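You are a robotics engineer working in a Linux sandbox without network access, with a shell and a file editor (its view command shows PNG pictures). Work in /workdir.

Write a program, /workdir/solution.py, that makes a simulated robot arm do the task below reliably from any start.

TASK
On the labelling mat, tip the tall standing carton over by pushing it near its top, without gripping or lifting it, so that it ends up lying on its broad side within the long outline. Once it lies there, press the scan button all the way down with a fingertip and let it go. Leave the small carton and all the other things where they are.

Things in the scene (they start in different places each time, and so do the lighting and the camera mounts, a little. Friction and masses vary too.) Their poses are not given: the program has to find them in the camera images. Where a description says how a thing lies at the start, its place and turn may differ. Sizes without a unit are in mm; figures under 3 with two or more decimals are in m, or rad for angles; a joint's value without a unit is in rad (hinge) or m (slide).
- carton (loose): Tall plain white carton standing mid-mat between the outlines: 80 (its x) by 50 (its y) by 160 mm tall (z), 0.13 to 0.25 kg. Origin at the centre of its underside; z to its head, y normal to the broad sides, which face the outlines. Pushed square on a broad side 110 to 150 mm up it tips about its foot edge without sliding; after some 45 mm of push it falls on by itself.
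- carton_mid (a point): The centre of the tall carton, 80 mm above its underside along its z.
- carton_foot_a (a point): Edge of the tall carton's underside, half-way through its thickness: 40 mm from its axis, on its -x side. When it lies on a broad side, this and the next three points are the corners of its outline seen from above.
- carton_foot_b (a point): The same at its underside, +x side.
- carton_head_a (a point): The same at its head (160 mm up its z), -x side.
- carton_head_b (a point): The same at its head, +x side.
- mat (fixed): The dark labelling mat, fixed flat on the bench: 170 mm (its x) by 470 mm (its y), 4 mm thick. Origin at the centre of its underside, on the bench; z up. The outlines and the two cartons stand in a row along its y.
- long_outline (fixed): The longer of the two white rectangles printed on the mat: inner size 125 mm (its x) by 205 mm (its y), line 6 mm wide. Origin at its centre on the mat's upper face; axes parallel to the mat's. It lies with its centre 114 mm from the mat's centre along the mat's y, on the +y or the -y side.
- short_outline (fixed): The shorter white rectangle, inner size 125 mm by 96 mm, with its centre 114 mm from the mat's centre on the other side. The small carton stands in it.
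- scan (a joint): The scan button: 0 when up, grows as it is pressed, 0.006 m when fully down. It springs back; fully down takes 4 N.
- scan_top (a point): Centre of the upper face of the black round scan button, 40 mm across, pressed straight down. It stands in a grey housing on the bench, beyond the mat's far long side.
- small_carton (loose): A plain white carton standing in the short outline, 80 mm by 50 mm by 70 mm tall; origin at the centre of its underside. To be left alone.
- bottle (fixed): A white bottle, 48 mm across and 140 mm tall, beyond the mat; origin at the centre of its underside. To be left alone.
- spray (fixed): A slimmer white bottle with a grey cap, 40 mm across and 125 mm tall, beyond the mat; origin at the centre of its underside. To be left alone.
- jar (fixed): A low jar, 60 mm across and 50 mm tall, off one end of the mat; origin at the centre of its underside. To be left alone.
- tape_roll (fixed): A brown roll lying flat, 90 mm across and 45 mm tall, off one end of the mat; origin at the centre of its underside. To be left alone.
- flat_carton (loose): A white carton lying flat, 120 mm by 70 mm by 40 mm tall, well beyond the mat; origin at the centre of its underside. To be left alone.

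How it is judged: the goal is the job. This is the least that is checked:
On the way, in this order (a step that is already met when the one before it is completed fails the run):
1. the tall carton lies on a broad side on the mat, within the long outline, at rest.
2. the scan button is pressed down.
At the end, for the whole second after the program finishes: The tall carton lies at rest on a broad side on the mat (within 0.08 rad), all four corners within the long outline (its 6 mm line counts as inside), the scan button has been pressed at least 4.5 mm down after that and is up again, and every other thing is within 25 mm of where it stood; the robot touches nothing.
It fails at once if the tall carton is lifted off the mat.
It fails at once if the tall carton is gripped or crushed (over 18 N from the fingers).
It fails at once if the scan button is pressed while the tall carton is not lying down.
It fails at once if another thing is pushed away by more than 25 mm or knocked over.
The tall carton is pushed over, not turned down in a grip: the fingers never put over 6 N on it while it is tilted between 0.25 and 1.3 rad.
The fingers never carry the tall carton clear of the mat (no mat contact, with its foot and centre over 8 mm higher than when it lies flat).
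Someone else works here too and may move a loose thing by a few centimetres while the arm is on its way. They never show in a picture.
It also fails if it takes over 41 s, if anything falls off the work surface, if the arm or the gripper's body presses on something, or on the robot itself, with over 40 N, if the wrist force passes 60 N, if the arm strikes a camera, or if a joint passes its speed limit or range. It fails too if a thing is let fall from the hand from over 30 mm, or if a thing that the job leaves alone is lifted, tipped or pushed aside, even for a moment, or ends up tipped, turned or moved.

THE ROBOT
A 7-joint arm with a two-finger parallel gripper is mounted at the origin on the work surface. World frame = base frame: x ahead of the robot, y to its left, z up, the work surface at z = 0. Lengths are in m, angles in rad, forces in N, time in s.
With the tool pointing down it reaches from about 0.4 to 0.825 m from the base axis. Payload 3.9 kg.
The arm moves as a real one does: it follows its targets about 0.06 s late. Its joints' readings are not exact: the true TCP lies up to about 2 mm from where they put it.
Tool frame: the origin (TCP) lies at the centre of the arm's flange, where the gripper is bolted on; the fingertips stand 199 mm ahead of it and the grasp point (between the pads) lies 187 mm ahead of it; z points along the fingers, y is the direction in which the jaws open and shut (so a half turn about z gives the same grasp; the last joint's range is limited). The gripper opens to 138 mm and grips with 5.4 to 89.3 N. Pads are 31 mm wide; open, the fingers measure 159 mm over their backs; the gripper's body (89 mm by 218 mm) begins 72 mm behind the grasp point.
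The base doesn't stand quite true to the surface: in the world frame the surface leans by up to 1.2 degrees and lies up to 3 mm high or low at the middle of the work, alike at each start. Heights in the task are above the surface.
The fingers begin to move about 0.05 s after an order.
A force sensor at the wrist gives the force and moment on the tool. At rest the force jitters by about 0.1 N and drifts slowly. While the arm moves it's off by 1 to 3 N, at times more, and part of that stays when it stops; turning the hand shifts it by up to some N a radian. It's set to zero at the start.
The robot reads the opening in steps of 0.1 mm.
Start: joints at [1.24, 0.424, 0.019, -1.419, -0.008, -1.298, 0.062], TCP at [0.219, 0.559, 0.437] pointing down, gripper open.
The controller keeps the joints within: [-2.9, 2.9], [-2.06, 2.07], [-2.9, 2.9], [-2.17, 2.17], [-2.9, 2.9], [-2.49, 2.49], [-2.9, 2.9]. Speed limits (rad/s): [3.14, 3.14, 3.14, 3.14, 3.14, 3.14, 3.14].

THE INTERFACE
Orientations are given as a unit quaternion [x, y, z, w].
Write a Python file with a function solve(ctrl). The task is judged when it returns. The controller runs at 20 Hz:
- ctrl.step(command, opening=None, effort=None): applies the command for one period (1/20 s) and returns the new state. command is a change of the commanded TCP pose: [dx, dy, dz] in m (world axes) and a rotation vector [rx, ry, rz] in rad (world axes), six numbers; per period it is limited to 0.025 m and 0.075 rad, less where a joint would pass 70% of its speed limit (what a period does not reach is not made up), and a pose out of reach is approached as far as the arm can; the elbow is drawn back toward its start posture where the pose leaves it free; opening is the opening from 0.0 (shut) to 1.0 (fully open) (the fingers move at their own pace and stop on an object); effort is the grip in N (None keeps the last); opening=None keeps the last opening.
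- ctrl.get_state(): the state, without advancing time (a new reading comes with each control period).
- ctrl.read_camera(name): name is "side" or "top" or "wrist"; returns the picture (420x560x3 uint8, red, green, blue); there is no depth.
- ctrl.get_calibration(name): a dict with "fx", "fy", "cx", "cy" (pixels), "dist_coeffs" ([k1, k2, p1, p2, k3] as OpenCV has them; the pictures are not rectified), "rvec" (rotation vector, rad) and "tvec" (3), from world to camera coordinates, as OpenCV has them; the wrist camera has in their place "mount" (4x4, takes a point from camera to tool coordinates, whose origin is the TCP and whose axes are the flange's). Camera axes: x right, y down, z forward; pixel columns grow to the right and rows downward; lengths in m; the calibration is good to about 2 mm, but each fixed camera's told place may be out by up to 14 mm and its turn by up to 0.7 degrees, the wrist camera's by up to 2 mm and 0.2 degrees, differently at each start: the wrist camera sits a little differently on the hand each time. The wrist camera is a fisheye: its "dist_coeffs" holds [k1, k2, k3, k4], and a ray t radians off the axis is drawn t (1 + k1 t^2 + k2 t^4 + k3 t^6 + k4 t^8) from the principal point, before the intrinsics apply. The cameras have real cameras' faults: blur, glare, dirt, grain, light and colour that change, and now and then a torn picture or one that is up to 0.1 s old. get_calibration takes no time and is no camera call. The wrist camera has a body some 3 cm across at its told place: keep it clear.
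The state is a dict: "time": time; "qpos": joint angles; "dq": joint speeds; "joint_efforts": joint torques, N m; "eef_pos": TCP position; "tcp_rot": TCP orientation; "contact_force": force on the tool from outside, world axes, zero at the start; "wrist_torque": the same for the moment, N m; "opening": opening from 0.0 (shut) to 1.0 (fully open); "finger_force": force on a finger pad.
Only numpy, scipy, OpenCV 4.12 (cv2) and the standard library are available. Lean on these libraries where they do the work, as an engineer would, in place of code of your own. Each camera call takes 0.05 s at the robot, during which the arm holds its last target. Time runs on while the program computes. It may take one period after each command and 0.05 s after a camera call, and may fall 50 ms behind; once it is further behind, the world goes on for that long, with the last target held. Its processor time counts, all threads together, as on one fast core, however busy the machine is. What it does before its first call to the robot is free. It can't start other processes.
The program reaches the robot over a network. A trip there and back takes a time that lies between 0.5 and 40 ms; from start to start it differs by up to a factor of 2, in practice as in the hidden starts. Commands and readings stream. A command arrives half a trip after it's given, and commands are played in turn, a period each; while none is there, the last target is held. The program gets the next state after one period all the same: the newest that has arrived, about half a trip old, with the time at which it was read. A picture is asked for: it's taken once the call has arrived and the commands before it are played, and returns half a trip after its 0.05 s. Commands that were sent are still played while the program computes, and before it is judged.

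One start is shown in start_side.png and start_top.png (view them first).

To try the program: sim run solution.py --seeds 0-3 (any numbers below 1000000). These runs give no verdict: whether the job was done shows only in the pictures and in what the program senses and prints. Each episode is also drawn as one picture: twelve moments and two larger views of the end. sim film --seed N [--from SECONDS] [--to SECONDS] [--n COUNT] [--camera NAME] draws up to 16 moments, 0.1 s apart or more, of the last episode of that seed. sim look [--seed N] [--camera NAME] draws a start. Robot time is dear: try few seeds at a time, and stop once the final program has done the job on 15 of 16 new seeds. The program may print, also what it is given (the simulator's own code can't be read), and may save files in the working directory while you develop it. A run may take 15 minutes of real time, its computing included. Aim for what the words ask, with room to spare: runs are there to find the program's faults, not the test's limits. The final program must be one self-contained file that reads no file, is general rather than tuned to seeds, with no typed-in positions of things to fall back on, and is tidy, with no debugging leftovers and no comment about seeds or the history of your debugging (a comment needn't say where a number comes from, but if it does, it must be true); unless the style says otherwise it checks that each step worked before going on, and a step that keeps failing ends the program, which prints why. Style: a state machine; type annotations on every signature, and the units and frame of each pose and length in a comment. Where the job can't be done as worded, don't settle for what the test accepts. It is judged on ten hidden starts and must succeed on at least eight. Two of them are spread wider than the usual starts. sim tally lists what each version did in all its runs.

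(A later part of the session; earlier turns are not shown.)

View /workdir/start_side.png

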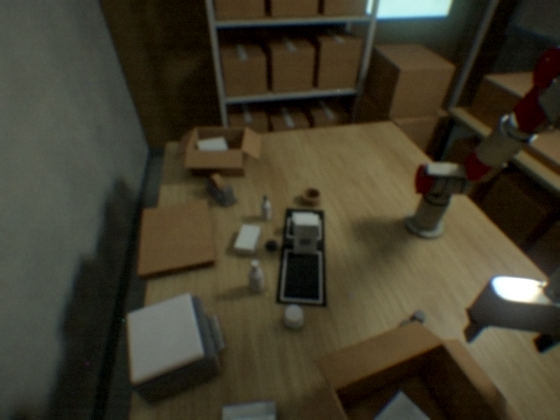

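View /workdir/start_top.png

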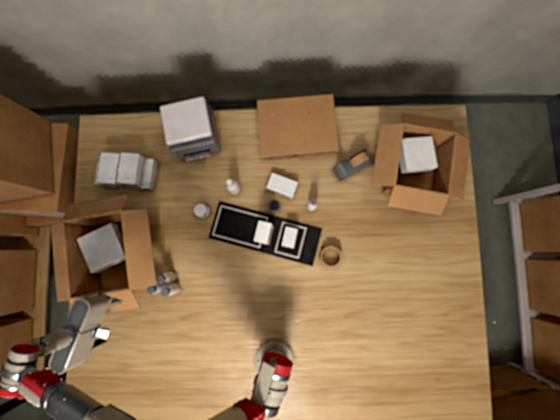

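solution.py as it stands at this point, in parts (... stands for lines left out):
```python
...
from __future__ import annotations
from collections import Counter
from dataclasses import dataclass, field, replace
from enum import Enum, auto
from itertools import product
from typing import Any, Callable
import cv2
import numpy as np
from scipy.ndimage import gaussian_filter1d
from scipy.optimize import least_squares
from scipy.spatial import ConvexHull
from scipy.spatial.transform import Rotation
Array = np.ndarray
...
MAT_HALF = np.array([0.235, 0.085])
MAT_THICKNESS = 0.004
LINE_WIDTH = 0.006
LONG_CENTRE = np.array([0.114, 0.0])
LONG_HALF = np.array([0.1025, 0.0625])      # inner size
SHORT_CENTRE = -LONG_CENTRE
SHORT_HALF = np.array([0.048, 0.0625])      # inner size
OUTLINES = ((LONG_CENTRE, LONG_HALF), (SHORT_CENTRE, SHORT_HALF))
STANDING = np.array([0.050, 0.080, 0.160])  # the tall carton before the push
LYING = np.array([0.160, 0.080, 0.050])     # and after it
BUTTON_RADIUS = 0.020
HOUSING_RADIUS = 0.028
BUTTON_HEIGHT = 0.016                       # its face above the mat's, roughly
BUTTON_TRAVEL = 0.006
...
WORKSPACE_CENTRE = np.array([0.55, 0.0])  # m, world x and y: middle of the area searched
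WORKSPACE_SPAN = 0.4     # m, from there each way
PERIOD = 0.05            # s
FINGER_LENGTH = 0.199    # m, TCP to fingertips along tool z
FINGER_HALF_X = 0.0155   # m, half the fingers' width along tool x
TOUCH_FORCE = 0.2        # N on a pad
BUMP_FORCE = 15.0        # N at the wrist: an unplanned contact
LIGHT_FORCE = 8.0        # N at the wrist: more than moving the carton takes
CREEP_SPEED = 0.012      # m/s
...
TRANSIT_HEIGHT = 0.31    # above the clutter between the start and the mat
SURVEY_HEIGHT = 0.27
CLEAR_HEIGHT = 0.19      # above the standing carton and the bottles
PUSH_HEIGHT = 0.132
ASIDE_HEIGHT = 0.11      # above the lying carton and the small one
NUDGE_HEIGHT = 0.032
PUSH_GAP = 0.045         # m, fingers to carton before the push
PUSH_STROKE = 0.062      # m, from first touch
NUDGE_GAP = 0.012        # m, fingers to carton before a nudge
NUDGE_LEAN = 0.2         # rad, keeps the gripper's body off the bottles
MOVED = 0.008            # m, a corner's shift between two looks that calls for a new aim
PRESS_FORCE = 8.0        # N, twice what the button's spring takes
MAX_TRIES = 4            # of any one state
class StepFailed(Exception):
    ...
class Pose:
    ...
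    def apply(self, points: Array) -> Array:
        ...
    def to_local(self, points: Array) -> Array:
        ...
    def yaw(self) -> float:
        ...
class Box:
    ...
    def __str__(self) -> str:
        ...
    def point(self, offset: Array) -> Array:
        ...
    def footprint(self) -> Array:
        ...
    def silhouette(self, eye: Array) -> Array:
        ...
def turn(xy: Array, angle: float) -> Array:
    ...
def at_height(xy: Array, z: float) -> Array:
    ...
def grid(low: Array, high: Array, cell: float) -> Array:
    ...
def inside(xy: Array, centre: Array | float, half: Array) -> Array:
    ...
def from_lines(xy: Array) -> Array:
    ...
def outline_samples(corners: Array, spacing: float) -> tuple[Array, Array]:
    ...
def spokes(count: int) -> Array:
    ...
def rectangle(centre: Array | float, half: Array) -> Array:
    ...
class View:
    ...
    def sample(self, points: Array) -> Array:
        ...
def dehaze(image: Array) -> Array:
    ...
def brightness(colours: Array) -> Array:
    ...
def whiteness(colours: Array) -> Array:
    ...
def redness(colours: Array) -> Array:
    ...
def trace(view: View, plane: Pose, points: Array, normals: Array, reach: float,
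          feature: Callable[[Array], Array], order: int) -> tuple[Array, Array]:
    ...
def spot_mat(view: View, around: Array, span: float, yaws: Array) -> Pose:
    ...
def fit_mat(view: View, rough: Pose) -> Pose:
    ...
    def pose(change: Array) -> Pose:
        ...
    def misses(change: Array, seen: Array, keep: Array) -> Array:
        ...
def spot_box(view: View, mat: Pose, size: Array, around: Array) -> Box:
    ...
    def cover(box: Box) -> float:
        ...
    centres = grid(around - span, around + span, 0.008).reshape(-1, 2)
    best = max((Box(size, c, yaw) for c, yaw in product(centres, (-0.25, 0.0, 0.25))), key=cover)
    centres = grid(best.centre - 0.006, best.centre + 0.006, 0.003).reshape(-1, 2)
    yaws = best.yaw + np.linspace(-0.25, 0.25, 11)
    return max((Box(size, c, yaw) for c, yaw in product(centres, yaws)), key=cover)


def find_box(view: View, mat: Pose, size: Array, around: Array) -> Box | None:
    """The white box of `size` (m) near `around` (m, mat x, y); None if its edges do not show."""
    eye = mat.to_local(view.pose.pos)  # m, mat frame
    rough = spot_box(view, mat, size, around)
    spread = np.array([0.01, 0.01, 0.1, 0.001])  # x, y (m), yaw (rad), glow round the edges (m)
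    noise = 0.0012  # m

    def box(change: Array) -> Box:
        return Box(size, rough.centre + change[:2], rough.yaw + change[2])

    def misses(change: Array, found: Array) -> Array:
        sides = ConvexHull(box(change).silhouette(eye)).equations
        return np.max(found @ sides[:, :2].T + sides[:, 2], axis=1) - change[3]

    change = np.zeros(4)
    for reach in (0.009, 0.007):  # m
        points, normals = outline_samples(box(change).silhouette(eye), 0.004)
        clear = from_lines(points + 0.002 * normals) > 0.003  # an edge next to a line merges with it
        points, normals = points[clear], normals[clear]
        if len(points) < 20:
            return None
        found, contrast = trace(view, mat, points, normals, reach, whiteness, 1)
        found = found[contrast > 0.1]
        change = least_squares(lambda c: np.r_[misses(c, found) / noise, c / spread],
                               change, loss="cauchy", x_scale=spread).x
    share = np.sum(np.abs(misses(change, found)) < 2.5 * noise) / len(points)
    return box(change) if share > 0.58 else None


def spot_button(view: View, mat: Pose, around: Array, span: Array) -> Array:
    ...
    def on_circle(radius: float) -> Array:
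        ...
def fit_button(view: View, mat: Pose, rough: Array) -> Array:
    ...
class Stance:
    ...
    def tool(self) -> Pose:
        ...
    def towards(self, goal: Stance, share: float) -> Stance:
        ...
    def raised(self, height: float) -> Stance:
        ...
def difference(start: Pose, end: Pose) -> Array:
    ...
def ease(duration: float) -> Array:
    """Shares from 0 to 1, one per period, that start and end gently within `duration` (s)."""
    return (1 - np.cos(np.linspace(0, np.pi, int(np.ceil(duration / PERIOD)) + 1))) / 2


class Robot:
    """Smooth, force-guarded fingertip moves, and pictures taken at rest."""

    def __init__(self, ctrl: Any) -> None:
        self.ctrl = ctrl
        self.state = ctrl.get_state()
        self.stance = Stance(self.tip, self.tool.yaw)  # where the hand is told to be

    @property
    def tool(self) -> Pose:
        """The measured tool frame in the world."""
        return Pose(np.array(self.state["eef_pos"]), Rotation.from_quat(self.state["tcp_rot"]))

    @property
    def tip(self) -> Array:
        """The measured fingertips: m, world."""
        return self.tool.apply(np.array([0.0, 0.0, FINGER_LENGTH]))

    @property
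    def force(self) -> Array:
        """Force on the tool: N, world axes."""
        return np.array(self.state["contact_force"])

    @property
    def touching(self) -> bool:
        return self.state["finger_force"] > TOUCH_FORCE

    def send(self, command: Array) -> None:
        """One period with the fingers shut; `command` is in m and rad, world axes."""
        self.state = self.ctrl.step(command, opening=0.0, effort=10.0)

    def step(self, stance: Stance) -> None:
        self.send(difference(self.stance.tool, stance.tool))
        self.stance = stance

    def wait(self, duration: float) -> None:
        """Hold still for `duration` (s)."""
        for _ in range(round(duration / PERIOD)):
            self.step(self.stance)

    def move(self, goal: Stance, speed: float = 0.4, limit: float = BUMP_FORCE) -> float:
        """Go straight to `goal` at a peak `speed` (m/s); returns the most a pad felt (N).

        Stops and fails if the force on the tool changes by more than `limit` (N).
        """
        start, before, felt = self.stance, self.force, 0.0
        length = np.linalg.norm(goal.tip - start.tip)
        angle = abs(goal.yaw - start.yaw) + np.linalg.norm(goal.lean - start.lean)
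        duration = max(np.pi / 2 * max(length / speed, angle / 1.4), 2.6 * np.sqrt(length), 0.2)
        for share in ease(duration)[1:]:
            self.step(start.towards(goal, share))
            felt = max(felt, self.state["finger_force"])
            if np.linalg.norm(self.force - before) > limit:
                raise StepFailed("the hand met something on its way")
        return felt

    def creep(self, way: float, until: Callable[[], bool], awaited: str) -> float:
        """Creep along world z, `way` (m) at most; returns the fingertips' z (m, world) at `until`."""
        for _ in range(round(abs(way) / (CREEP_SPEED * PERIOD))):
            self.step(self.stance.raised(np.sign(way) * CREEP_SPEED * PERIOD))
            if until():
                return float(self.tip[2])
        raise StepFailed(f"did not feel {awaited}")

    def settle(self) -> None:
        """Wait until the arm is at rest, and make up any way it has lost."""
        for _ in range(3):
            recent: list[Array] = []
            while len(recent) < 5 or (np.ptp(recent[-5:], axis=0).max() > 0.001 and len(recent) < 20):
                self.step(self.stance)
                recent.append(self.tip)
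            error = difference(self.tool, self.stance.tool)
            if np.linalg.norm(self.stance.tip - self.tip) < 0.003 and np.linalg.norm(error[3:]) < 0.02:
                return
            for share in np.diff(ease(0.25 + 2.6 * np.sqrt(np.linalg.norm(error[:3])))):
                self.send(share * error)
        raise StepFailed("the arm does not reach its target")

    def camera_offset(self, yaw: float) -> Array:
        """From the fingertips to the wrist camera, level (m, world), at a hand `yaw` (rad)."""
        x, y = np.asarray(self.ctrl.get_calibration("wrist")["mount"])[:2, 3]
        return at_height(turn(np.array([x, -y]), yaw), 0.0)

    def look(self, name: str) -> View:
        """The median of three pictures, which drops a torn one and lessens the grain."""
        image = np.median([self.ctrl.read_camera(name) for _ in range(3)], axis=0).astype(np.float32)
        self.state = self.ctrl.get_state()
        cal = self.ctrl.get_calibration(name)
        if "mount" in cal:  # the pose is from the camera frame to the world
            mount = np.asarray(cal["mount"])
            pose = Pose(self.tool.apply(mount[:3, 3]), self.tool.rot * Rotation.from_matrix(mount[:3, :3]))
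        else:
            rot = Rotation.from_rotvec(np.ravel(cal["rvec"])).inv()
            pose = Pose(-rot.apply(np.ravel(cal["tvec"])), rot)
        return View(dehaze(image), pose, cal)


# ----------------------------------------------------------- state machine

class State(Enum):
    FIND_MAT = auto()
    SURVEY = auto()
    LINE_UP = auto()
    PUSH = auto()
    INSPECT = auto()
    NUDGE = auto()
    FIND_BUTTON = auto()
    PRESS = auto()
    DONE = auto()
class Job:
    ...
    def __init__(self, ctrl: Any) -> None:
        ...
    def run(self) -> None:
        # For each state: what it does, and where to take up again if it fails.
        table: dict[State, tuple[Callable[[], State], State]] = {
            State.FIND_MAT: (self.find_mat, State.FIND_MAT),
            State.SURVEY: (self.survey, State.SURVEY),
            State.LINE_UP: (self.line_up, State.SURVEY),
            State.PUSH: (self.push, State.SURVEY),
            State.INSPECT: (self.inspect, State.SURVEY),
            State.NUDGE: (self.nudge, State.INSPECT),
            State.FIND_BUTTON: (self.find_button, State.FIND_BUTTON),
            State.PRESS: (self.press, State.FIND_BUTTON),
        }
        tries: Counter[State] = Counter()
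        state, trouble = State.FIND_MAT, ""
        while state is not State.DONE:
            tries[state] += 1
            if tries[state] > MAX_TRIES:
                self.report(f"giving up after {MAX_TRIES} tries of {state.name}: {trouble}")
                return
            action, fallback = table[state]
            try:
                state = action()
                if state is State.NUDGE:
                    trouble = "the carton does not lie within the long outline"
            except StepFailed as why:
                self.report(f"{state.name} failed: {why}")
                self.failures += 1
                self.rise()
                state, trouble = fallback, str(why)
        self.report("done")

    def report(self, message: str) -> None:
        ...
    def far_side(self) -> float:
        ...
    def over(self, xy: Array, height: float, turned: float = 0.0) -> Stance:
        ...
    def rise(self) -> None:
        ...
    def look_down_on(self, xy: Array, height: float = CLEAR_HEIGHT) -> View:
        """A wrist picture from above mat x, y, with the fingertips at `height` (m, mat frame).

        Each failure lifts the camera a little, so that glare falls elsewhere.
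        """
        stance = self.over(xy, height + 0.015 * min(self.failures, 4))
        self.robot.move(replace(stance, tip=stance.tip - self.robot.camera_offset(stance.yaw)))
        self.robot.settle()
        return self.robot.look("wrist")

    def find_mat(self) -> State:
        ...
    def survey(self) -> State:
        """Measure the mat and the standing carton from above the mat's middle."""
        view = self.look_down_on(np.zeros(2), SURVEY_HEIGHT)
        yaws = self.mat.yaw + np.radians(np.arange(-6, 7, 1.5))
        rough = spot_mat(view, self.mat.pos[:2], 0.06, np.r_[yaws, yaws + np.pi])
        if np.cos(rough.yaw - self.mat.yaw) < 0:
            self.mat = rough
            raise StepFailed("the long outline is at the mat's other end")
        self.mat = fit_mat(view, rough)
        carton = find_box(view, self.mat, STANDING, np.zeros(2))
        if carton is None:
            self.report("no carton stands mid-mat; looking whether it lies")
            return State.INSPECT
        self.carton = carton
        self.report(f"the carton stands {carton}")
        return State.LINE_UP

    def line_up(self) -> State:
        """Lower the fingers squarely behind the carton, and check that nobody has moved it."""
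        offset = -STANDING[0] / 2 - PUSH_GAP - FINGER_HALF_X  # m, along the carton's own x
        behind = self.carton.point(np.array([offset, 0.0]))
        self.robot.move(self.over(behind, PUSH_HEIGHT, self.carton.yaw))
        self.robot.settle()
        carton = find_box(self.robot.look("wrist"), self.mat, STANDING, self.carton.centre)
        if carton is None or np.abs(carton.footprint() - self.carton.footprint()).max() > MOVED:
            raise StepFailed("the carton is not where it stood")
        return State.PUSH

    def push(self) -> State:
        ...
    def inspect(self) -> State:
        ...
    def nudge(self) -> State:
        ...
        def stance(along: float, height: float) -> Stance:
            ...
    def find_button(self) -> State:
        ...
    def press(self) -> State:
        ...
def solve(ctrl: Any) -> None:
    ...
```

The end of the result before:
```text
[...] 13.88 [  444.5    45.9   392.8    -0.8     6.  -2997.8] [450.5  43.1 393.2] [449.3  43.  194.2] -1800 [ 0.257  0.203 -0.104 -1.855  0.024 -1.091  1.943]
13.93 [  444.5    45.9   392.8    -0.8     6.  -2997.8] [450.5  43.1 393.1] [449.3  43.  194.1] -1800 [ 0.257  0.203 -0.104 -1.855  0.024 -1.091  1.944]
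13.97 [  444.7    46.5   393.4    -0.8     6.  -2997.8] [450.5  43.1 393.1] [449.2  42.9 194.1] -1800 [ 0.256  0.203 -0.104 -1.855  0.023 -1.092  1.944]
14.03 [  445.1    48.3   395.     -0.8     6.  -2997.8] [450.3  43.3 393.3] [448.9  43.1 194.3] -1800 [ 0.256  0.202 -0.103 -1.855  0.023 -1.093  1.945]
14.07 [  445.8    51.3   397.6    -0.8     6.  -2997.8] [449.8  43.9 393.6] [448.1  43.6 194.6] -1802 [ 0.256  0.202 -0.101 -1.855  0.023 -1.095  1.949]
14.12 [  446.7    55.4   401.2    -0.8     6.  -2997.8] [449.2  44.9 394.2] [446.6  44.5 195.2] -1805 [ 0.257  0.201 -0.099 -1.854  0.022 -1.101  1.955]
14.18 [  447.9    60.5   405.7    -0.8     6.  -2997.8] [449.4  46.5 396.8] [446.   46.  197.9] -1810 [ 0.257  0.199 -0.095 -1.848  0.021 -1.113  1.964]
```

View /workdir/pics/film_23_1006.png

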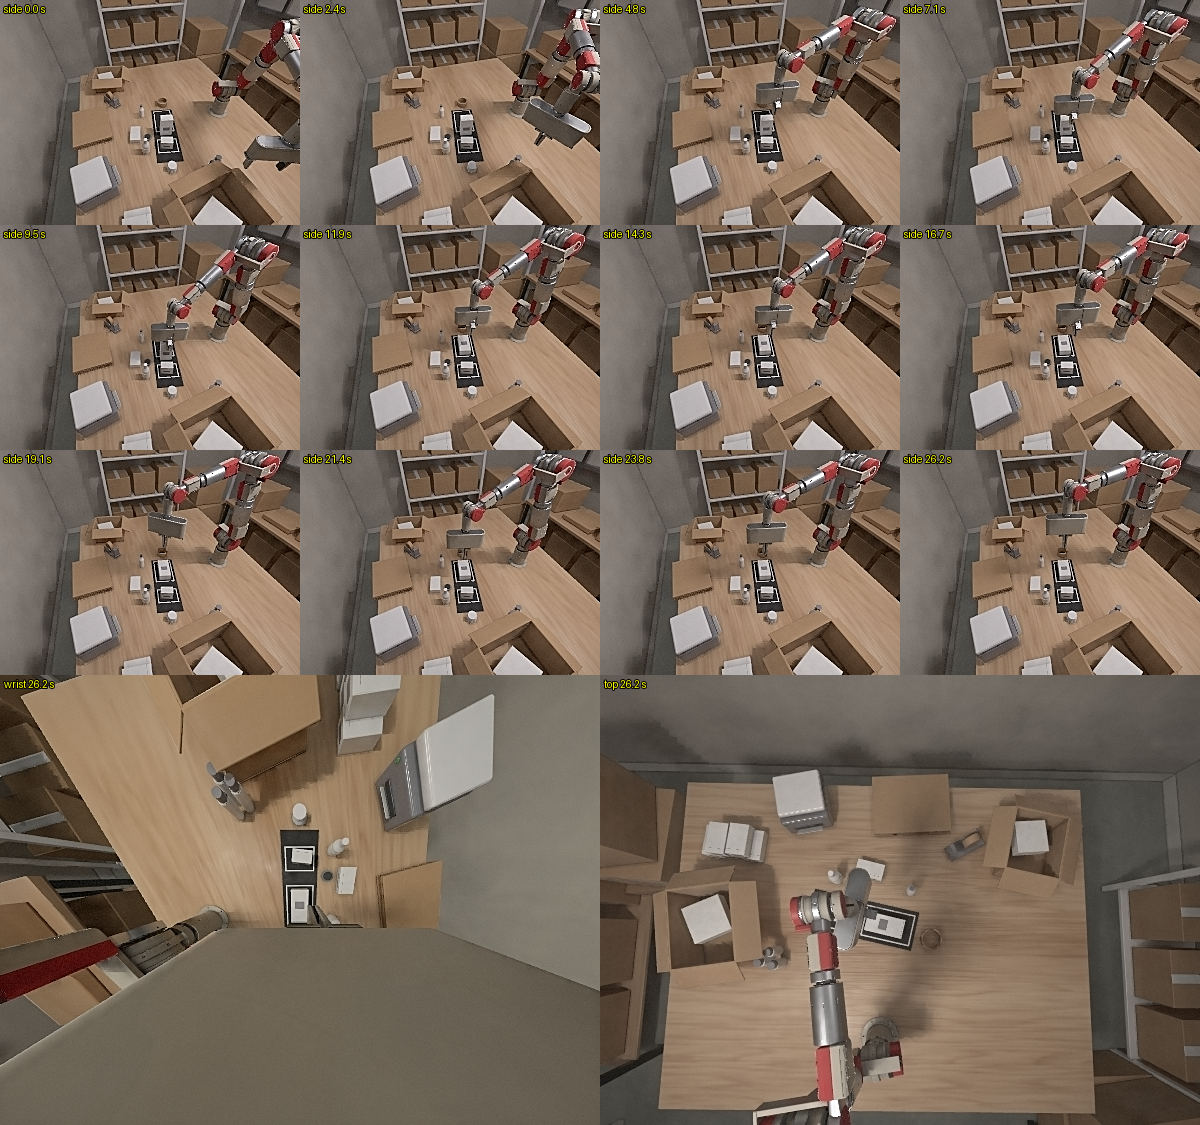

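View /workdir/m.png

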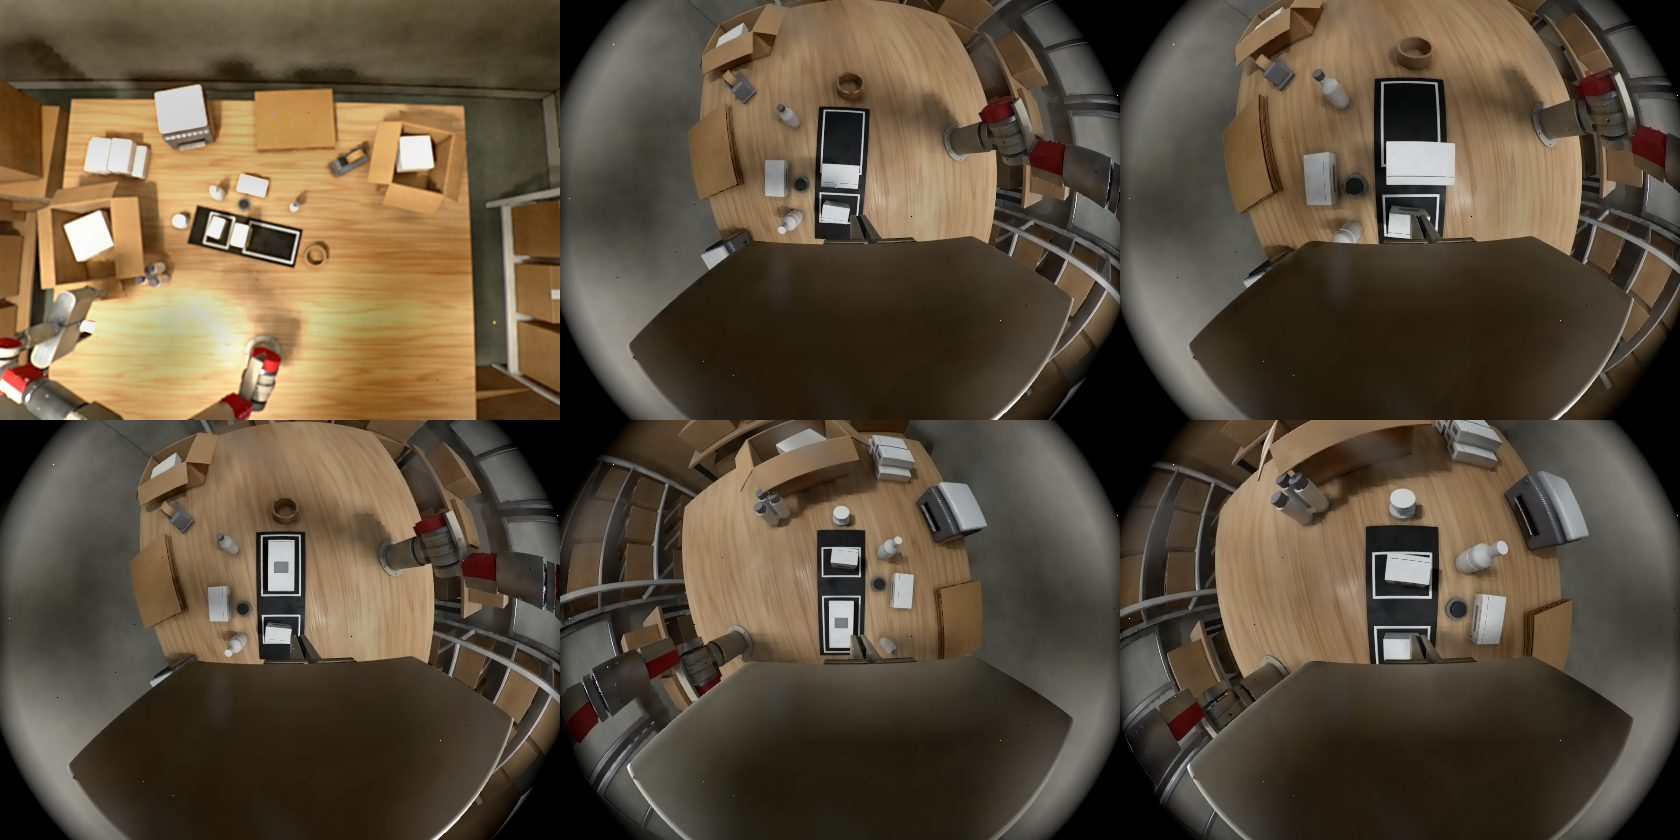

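```bash
cd /workdir; cat > ed.py <<'E'
s=open('solution.py').read()
def rep(a,b,n=1):
    global s
    assert s.count(a)==n,a
    s=s.replace(a,b)
rep('''    def settle(self) -> None:
        """Wait until the arm is at rest, and make up any way it has lost."""
        for _ in range(3):
''','''    def settle(self, tolerance: float = 0.003) -> None:
        """Wait until the arm rests with its fingertips within about `tolerance` (m) of their target.

        The joints stick by a few mm, so a correction is partial and each one widens the tolerance.
        """
        for allowed in tolerance + 0.002 * np.arange(4):  # m
''')
rep('self.tip) < 0.003 and','self.tip) < allowed and')
rep('self.send(share * error)','self.send(0.7 * share * error)')
rep('''        self.robot.settle()
        return self.robot.look("wrist")''','''        self.robot.settle(0.005)
        return self.robot.look("wrist")''')
rep('''def find_box(view: View, mat: Pose, size: Array, around: Array) -> Box | None:
    """The white box of `size` (m) near `around` (m, mat x, y); None if its edges do not show."""''','''def find_box(view: View, mat: Pose, size: Array, around: Array, least: float = 0.68) -> Box | None:
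    """The white box of `size` (m) near `around` (m, mat x, y).

    None if less than the share `least` of its outline shows.
    """''')
rep('share > 0.58 else','share >= least else')
rep('STANDING, self.carton.centre)','STANDING, self.carton.centre, least=0.5)')
rep('    SURVEY = auto()\n','    SURVEY = auto()\n    LOOK_AGAIN = auto()\n')
rep('''            State.LINE_UP: (self.line_up, State.SURVEY),
            State.PUSH: (self.push, State.SURVEY),
            State.INSPECT: (self.inspect, State.SURVEY),
''','''            State.LOOK_AGAIN: (self.look_again, State.LOOK_AGAIN),
            State.LINE_UP: (self.line_up, State.LOOK_AGAIN),
            State.PUSH: (self.push, State.LOOK_AGAIN),
            State.INSPECT: (self.inspect, State.LOOK_AGAIN),
''')
rep('''        self.mat = fit_mat(view, rough)
        carton =''','''        self.mat = fit_mat(view, rough)
        return self.seek_standing(view)

    def look_again(self) -> State:
        """Seek the carton anew; the mat is fixed, so its measurement stands."""
        return self.seek_standing(self.look_down_on(np.zeros(2), SURVEY_HEIGHT))

    def seek_standing(self, view: View) -> State:
        """Go on to push the carton if it stands, or to inspect it if it does not."""
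        carton =''')
open('solution.py','w').write(s)
E
python3 ed.py; cat > hook3.py <<'E'

_inspect=Job.inspect
def _insp(self):
    if not hasattr(self,'faked'):
        self.faked=True; raise StepFailed('forced for the trial')
    return _inspect(self)
Job.inspect=_insp
E
cat solution.py hook2.py hook3.py rec.py > dev_c.py; sim run dev_c.py --seeds 1006
```

```text
seed 1006: ran (27.61 s, 0.55 s of it while the program computed)
  peaks (forces smoothed over 0.04 s; joint_speed as a share of its limit): {'wrist_N': 11.56, 'joint_speed': 0.29}
  printed:
    [ 6.4 s] the carton stands at (-5, 1) mm on the mat, turned -1 deg
    [ 8.4 s] LINE_UP failed: the carton is not where it stood
    [10.6 s] the carton stands at (-4, 1) mm on the mat, turned -1 deg
    [14.8 s] pushed with at most 0.2 N on a pad
    [16.0 s] the carton lies at (101, 1) mm on the mat, turned -1 deg, 9 mm clear of the line
    [24.9 s] the button went down 5.9 mm and came up 7.4 mm
    [26.3 s] done
    d/r_08919_484.pkl
seed 1006 drawn, picture: /workdir/pics/film_25_1006.png
1 run
```

```bash
cd /workdir; cat solution.py hook3.py > dev_c.py; sim run dev_c.py --seeds 1006
```

```text
seed 1006: ran (26.17 s, 0.46 s of it while the program computed)
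  peaks (forces smoothed over 0.04 s; joint_speed as a share of its limit): {'wrist_N': 11.92, 'joint_speed': 0.29}
  printed:
    [ 6.4 s] the carton stands at (-5, 1) mm on the mat, turned -1 deg
    [10.9 s] pushed with at most 0.3 N on a pad
    [10.9 s] INSPECT failed: forced for the trial
    [13.0 s] no carton stands mid-mat; looking whether it lies
    [14.8 s] the carton lies at (101, 1) mm on the mat, turned -1 deg, 9 mm clear of the line
    [23.5 s] the button went down 5.9 mm and came up 7.4 mm
    [24.9 s] done
seed 1006 drawn, picture: /workdir/pics/film_26_1006.png
1 run
```

```bash
cd /workdir; sim run solution.py --seeds 2000-2007 | grep -v drawn
```

```text
seed 2000: ran (22.73 s, 0.47 s of it while the program computed)
  peaks (forces smoothed over 0.04 s; joint_speed as a share of its limit): {'wrist_N': 11.8, 'joint_speed': 0.35}
  printed:
    [ 5.4 s] the carton stands at (-6, -6) mm on the mat, turned -1 deg
    [ 9.9 s] pushed with at most 0.2 N on a pad
    [11.2 s] the carton lies at (98, -5) mm on the mat, turned -1 deg, 6 mm clear of the line
    [20.1 s] the button went down 6.1 mm and came up 7.3 mm
    [21.4 s] done
seed 2001: ran (22.71 s, 0.37 s of it while the program computed)
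  peaks (forces smoothed over 0.04 s; joint_speed as a share of its limit): {'wrist_N': 13.09, 'joint_speed': 0.22}
  printed:
    [ 5.8 s] the carton stands at (3, 1) mm on the mat, turned -0 deg
    [10.1 s] pushed with at most 0.2 N on a pad
    [11.2 s] the carton lies at (106, 2) mm on the mat, turned -0 deg, 14 mm clear of the line
    [20.0 s] the button went down 6.1 mm and came up 7.2 mm
    [21.4 s] done
seed 2002: ran (24.64 s, 0.39 s of it while the program computed)
  peaks (forces smoothed over 0.04 s; joint_speed as a share of its limit): {'wrist_N': 10.83, 'joint_speed': 0.28}
  printed:
    [ 6.4 s] the carton stands at (-1, -0) mm on the mat, turned -0 deg
    [11.8 s] pushed with at most 0.2 N on a pad
    [12.9 s] the carton lies at (103, 0) mm on the mat, turned -0 deg, 11 mm clear of the line
    [22.0 s] the button went down 6.2 mm and came up 6.5 mm
    [23.3 s] done
seed 2003: ran (22.47 s, 0.42 s of it while the program computed)
  peaks (forces smoothed over 0.04 s; joint_speed as a share of its limit): {'wrist_N': 11.04, 'joint_speed': 0.41}
  printed:
    [ 5.4 s] the carton stands at (-1, 4) mm on the mat, turned -3 deg
    [ 9.8 s] pushed with at most 0.2 N on a pad
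    [11.1 s] the carton lies at (103, 0) mm on the mat, turned -3 deg, 9 mm clear of the line
    [19.8 s] the button went down 6.0 mm and came up 7.0 mm
    [21.2 s] done
seed 2004: ran (23.47 s, 0.44 s of it while the program computed)
  peaks (forces smoothed over 0.04 s; joint_speed as a share of its limit): {'wrist_N': 12.4, 'joint_speed': 0.25}
  printed:
    [ 6.1 s] the carton stands at (-2, -4) mm on the mat, turned -1 deg
    [10.4 s] pushed with at most 0.2 N on a pad
    [11.5 s] the carton lies at (103, -5) mm on the mat, turned -1 deg, 11 mm clear of the line
    [20.8 s] the button went down 6.2 mm and came up 7.3 mm
    [22.1 s] done
seed 2005: ran (22.88 s, 0.38 s of it while the program computed)
  peaks (forces smoothed over 0.04 s; joint_speed as a share of its limit): {'wrist_N': 11.55, 'joint_speed': 0.41}
  printed:
    [ 5.7 s] the carton stands at (2, -4) mm on the mat, turned -2 deg
    [10.3 s] pushed with at most 0.2 N on a pad
    [11.5 s] the carton lies at (106, -5) mm on the mat, turned -2 deg, 14 mm clear of the line
    [20.2 s] the button went down 6.2 mm and came up 7.2 mm
    [21.6 s] done
seed 2006: ran (25.04 s, 0.42 s of it while the program computed)
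  peaks (forces smoothed over 0.04 s; joint_speed as a share of its limit): {'wrist_N': 10.88, 'joint_speed': 0.35}
  printed:
    [ 6.3 s] the carton stands at (-4, -8) mm on the mat, turned 3 deg
    [11.9 s] pushed with at most 0.2 N on a pad
    [13.2 s] the carton lies at (100, -2) mm on the mat, turned 2 deg, 7 mm clear of the line
    [22.4 s] the button went down 6.2 mm and came up 7.2 mm
    [23.7 s] done
seed 2007: ran (22.57 s, 0.42 s of it while the program computed)
  peaks (forces smoothed over 0.04 s; joint_speed as a share of its limit): {'wrist_N': 13.02, 'joint_speed': 0.37}
  printed:
    [ 5.6 s] the carton stands at (1, -9) mm on the mat, turned 2 deg
    [10.0 s] pushed with at most 0.2 N on a pad
    [11.1 s] the carton lies at (106, -3) mm on the mat, turned 1 deg, 14 mm clear of the line
    [19.9 s] the button went down 5.9 mm and came up 6.4 mm
    [21.3 s] done
8 run
```

```bash
cd /workdir; sim run solution.py --seeds 2008-2015 | grep -v drawn; python3 - <<'E'
import cv2,glob,numpy as np
T=[]
for s in range(2000,2016):
    im=cv2.imread(glob.glob(f'pics/film_*_{s}.png')[0])[675:]
    t=np.hstack([im[90:290,220:420],cv2.resize(im[130:330,770:990],(220,200))]); cv2.putText(t,str(s),(2,14),0,.5,(0,255,255)); T.append(t)
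cv2.imwrite('m.png',np.vstack([np.hstack(T[i:i+4]) for i in range(0,16,4)]))
E
```

View /workdir/m.png

```text
seed 2008: ran (23.42 s, 0.43 s of it while the program computed)
  peaks (forces smoothed over 0.04 s; joint_speed as a share of its limit): {'wrist_N': 12.08, 'joint_speed': 0.27}
  printed:
    [ 6.6 s] the carton stands at (-1, 8) mm on the mat, turned -0 deg
    [11.0 s] pushed with at most 0.3 N on a pad
    [12.2 s] the carton lies at (102, 10) mm on the mat, turned 0 deg, 11 mm clear of the line
    [20.8 s] the button went down 6.3 mm and came up 6.7 mm
    [22.1 s] done
seed 2009: ran (23.98 s, 0.42 s of it while the program computed)
  peaks (forces smoothed over 0.04 s; joint_speed as a share of its limit): {'wrist_N': 13.84, 'joint_speed': 0.27}
  printed:
    [ 6.2 s] the carton stands at (-3, 6) mm on the mat, turned -3 deg
    [10.8 s] pushed with at most 0.2 N on a pad
    [12.2 s] the carton lies at (100, 4) mm on the mat, turned -2 deg, 7 mm clear of the line
    [21.3 s] the button went down 6.0 mm and came up 7.2 mm
    [22.7 s] done
seed 2010: ran (22.79 s, 0.45 s of it while the program computed)
  peaks (forces smoothed over 0.04 s; joint_speed as a share of its limit): {'wrist_N': 12.45, 'joint_speed': 0.33}
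  printed:
    [ 5.6 s] the carton stands at (-5, -7) mm on the mat, turned 2 deg
    [10.2 s] pushed with at most 0.4 N on a pad
    [11.5 s] the carton lies at (101, -3) mm on the mat, turned 2 deg, 8 mm clear of the line
    [20.1 s] the button went down 6.2 mm and came up 6.5 mm
    [21.5 s] done
seed 2011: ran (23.38 s, 0.44 s of it while the program computed)
  peaks (forces smoothed over 0.04 s; joint_speed as a share of its limit): {'wrist_N': 12.01, 'joint_speed': 0.33}
  printed:
    [ 6.0 s] the carton stands at (-1, 3) mm on the mat, turned 2 deg
    [10.6 s] pushed with at most 0.3 N on a pad
    [11.8 s] the carton lies at (103, 9) mm on the mat, turned 2 deg, 10 mm clear of the line
    [20.7 s] the button went down 5.9 mm and came up 6.8 mm
    [22.1 s] done
seed 2012: ran (25.07 s, 0.45 s of it while the program computed)
  peaks (forces smoothed over 0.04 s; joint_speed as a share of its limit): {'wrist_N': 11.33, 'joint_speed': 0.23}
  printed:
    [ 6.4 s] the carton stands at (2, -5) mm on the mat, turned -3 deg
    [11.9 s] pushed with at most 0.2 N on a pad
    [13.0 s] the carton lies at (108, -9) mm on the mat, turned -3 deg, 10 mm clear of the line
    [22.4 s] the button went down 6.2 mm and came up 7.2 mm
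    [23.8 s] done
seed 2013: ran (22.7 s, 0.43 s of it while the program computed)
  peaks (forces smoothed over 0.04 s; joint_speed as a share of its limit): {'wrist_N': 11.97, 'joint_speed': 0.21}
  printed:
    [ 5.9 s] the carton stands at (-4, 2) mm on the mat, turned 0 deg
    [10.2 s] pushed with at most 0.3 N on a pad
    [12.0 s] the carton lies at (101, 3) mm on the mat, turned 0 deg, 9 mm clear of the line
    [20.0 s] the button went down 6.2 mm and came up 7.2 mm
    [21.4 s] done
seed 2014: ran (23.42 s, 0.44 s of it while the program computed)
  peaks (forces smoothed over 0.04 s; joint_speed as a share of its limit): {'wrist_N': 12.29, 'joint_speed': 0.37}
  printed:
    [ 6.0 s] the carton stands at (-4, 5) mm on the mat, turned -1 deg
    [10.5 s] pushed with at most 0.3 N on a pad
    [11.8 s] the carton lies at (101, 6) mm on the mat, turned -1 deg, 9 mm clear of the line
    [20.8 s] the button went down 6.0 mm and came up 6.5 mm
    [22.1 s] done
seed 2015: ran (23.09 s, 0.43 s of it while the program computed)
  peaks (forces smoothed over 0.04 s; joint_speed as a share of its limit): {'wrist_N': 13.23, 'joint_speed': 0.42}
  printed:
    [ 5.7 s] the carton stands at (-4, -1) mm on the mat, turned 2 deg
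    [10.1 s] pushed with at most 0.2 N on a pad
    [11.5 s] the carton lies at (100, 7) mm on the mat, turned 3 deg, 6 mm clear of the line
    [20.4 s] the button went down 6.0 mm and came up 6.4 mm
    [21.8 s] done
8 run
```

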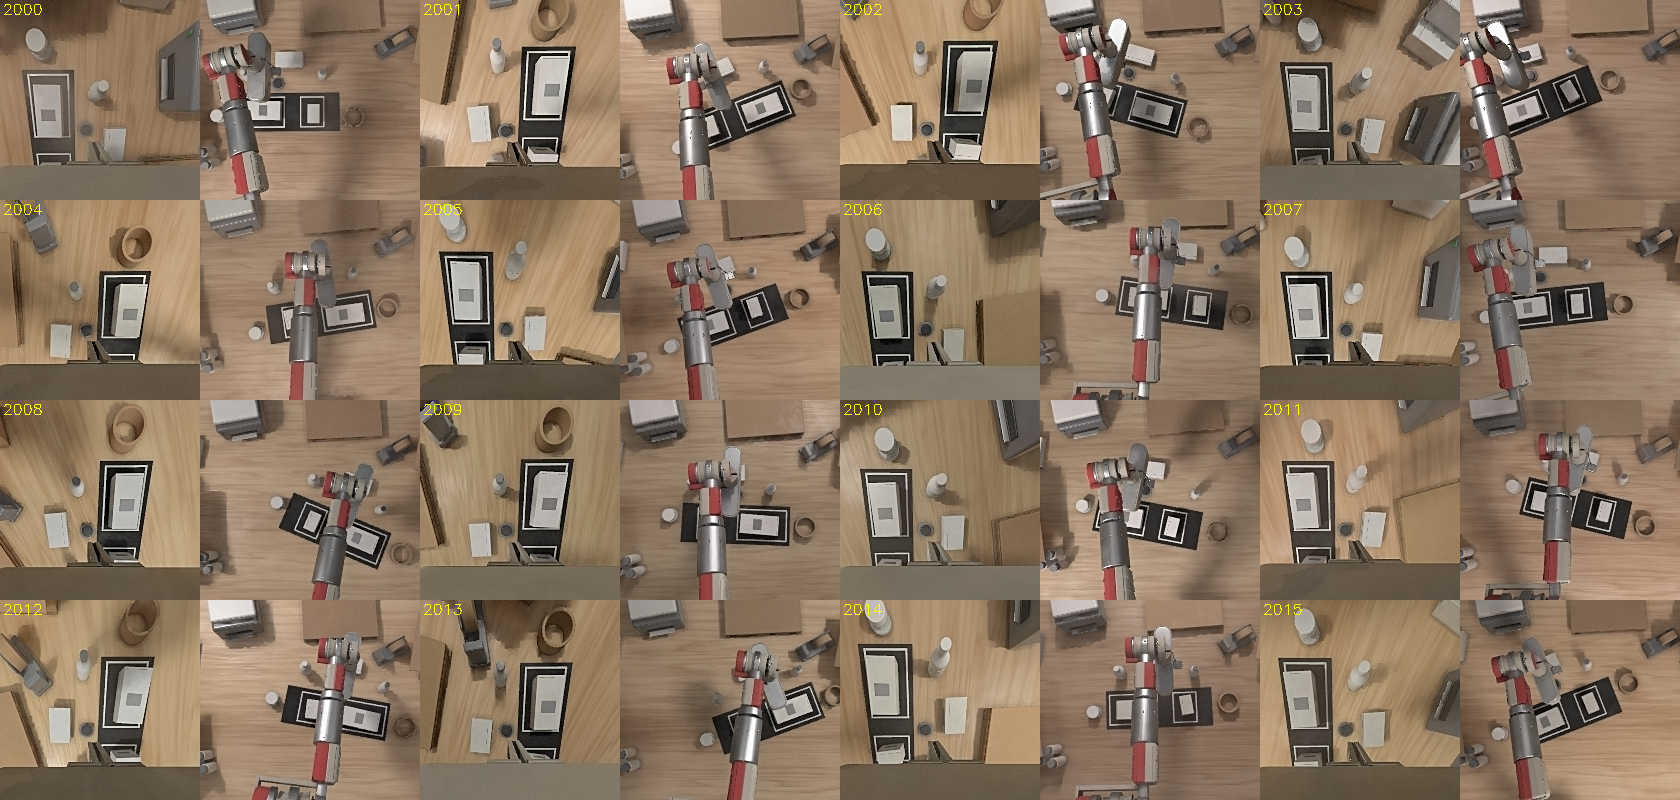

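```bash
cd /workdir; sim tally; rm -rf d base.py probe?.py dev*.py ed.py hook*.py inst.py lay.py ld.py rec.py t?.py m.png m2.png __pycache__; ls; grep -n -i -E "seed|debug|open\(|print\(" solution.py
```

```text
versions 1-2: 2 runs
version 3, dev.py: 2 runs, on seeds 2-3; peak wrist force 10 N, highest fall 0 mm, largest shift of a thing to be left alone 0 mm
version 4, dev.py: 6 runs, on seeds 10-15; peak wrist force 14 N, highest fall 0 mm, largest shift of a thing to be left alone 0 mm
version 5, dev_a.py: 1 runs, on seeds 14; peak wrist force 14 N, highest fall 0 mm, largest shift of a thing to be left alone 0 mm
version 6, dev_b.py: 1 runs, on seeds 12; peak wrist force 11 N, highest fall 0 mm, largest shift of a thing to be left alone 0 mm
version 7, dev_c.py: 1 runs, on seeds 29; peak wrist force 12 N, highest fall 0 mm, largest shift of a thing to be left alone 0 mm
version 8, dev_a.py: 1 runs, on seeds 28; peak wrist force 1 N, highest fall 0 mm, largest shift of a thing to be left alone 0 mm
version 9, dev_a.py: 1 runs, on seeds 28; peak wrist force 15 N, highest fall 0 mm, largest shift of a thing to be left alone 0 mm
version 10, solution.py: 8 runs, on seeds 1000-1007; peak wrist force 14 N, highest fall 0 mm, largest shift of a thing to be left alone 0 mm
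version 11, dev.py: 1 runs, on seeds 1006; peak wrist force 2 N, highest fall 0 mm, largest shift of a thing to be left alone 0 mm
version 12, dev_c.py: 1 runs, on seeds 1006; peak wrist force 12 N, highest fall 0 mm, largest shift of a thing to be left alone 0 mm
version 13, dev_c.py: 1 runs, on seeds 1006; peak wrist force 12 N, highest fall 0 mm, largest shift of a thing to be left alone 0 mm
version 14, solution.py as it stands: 16 runs, on seeds 2000-2015; peak wrist force 14 N, highest fall 0 mm, largest shift of a thing to be left alone 0 mm
pics
solution.py
start_side.png
start_top.png
111:    def footprint(self) -> Array:
117:        foot = self.footprint()
567:        print(f"[{self.robot.state['time']:4.1f} s] {message}")
634:        if carton is None or np.abs(carton.footprint() - self.carton.footprint()).max() > MOVED:
655:        margin = inside(carton.footprint(), LONG_CENTRE, LONG_HALF).min()  # m, to the inner edge
662:        axis = int(np.argmax(np.abs(carton.footprint() - LONG_CENTRE).max(axis=0) - LONG_HALF))
```

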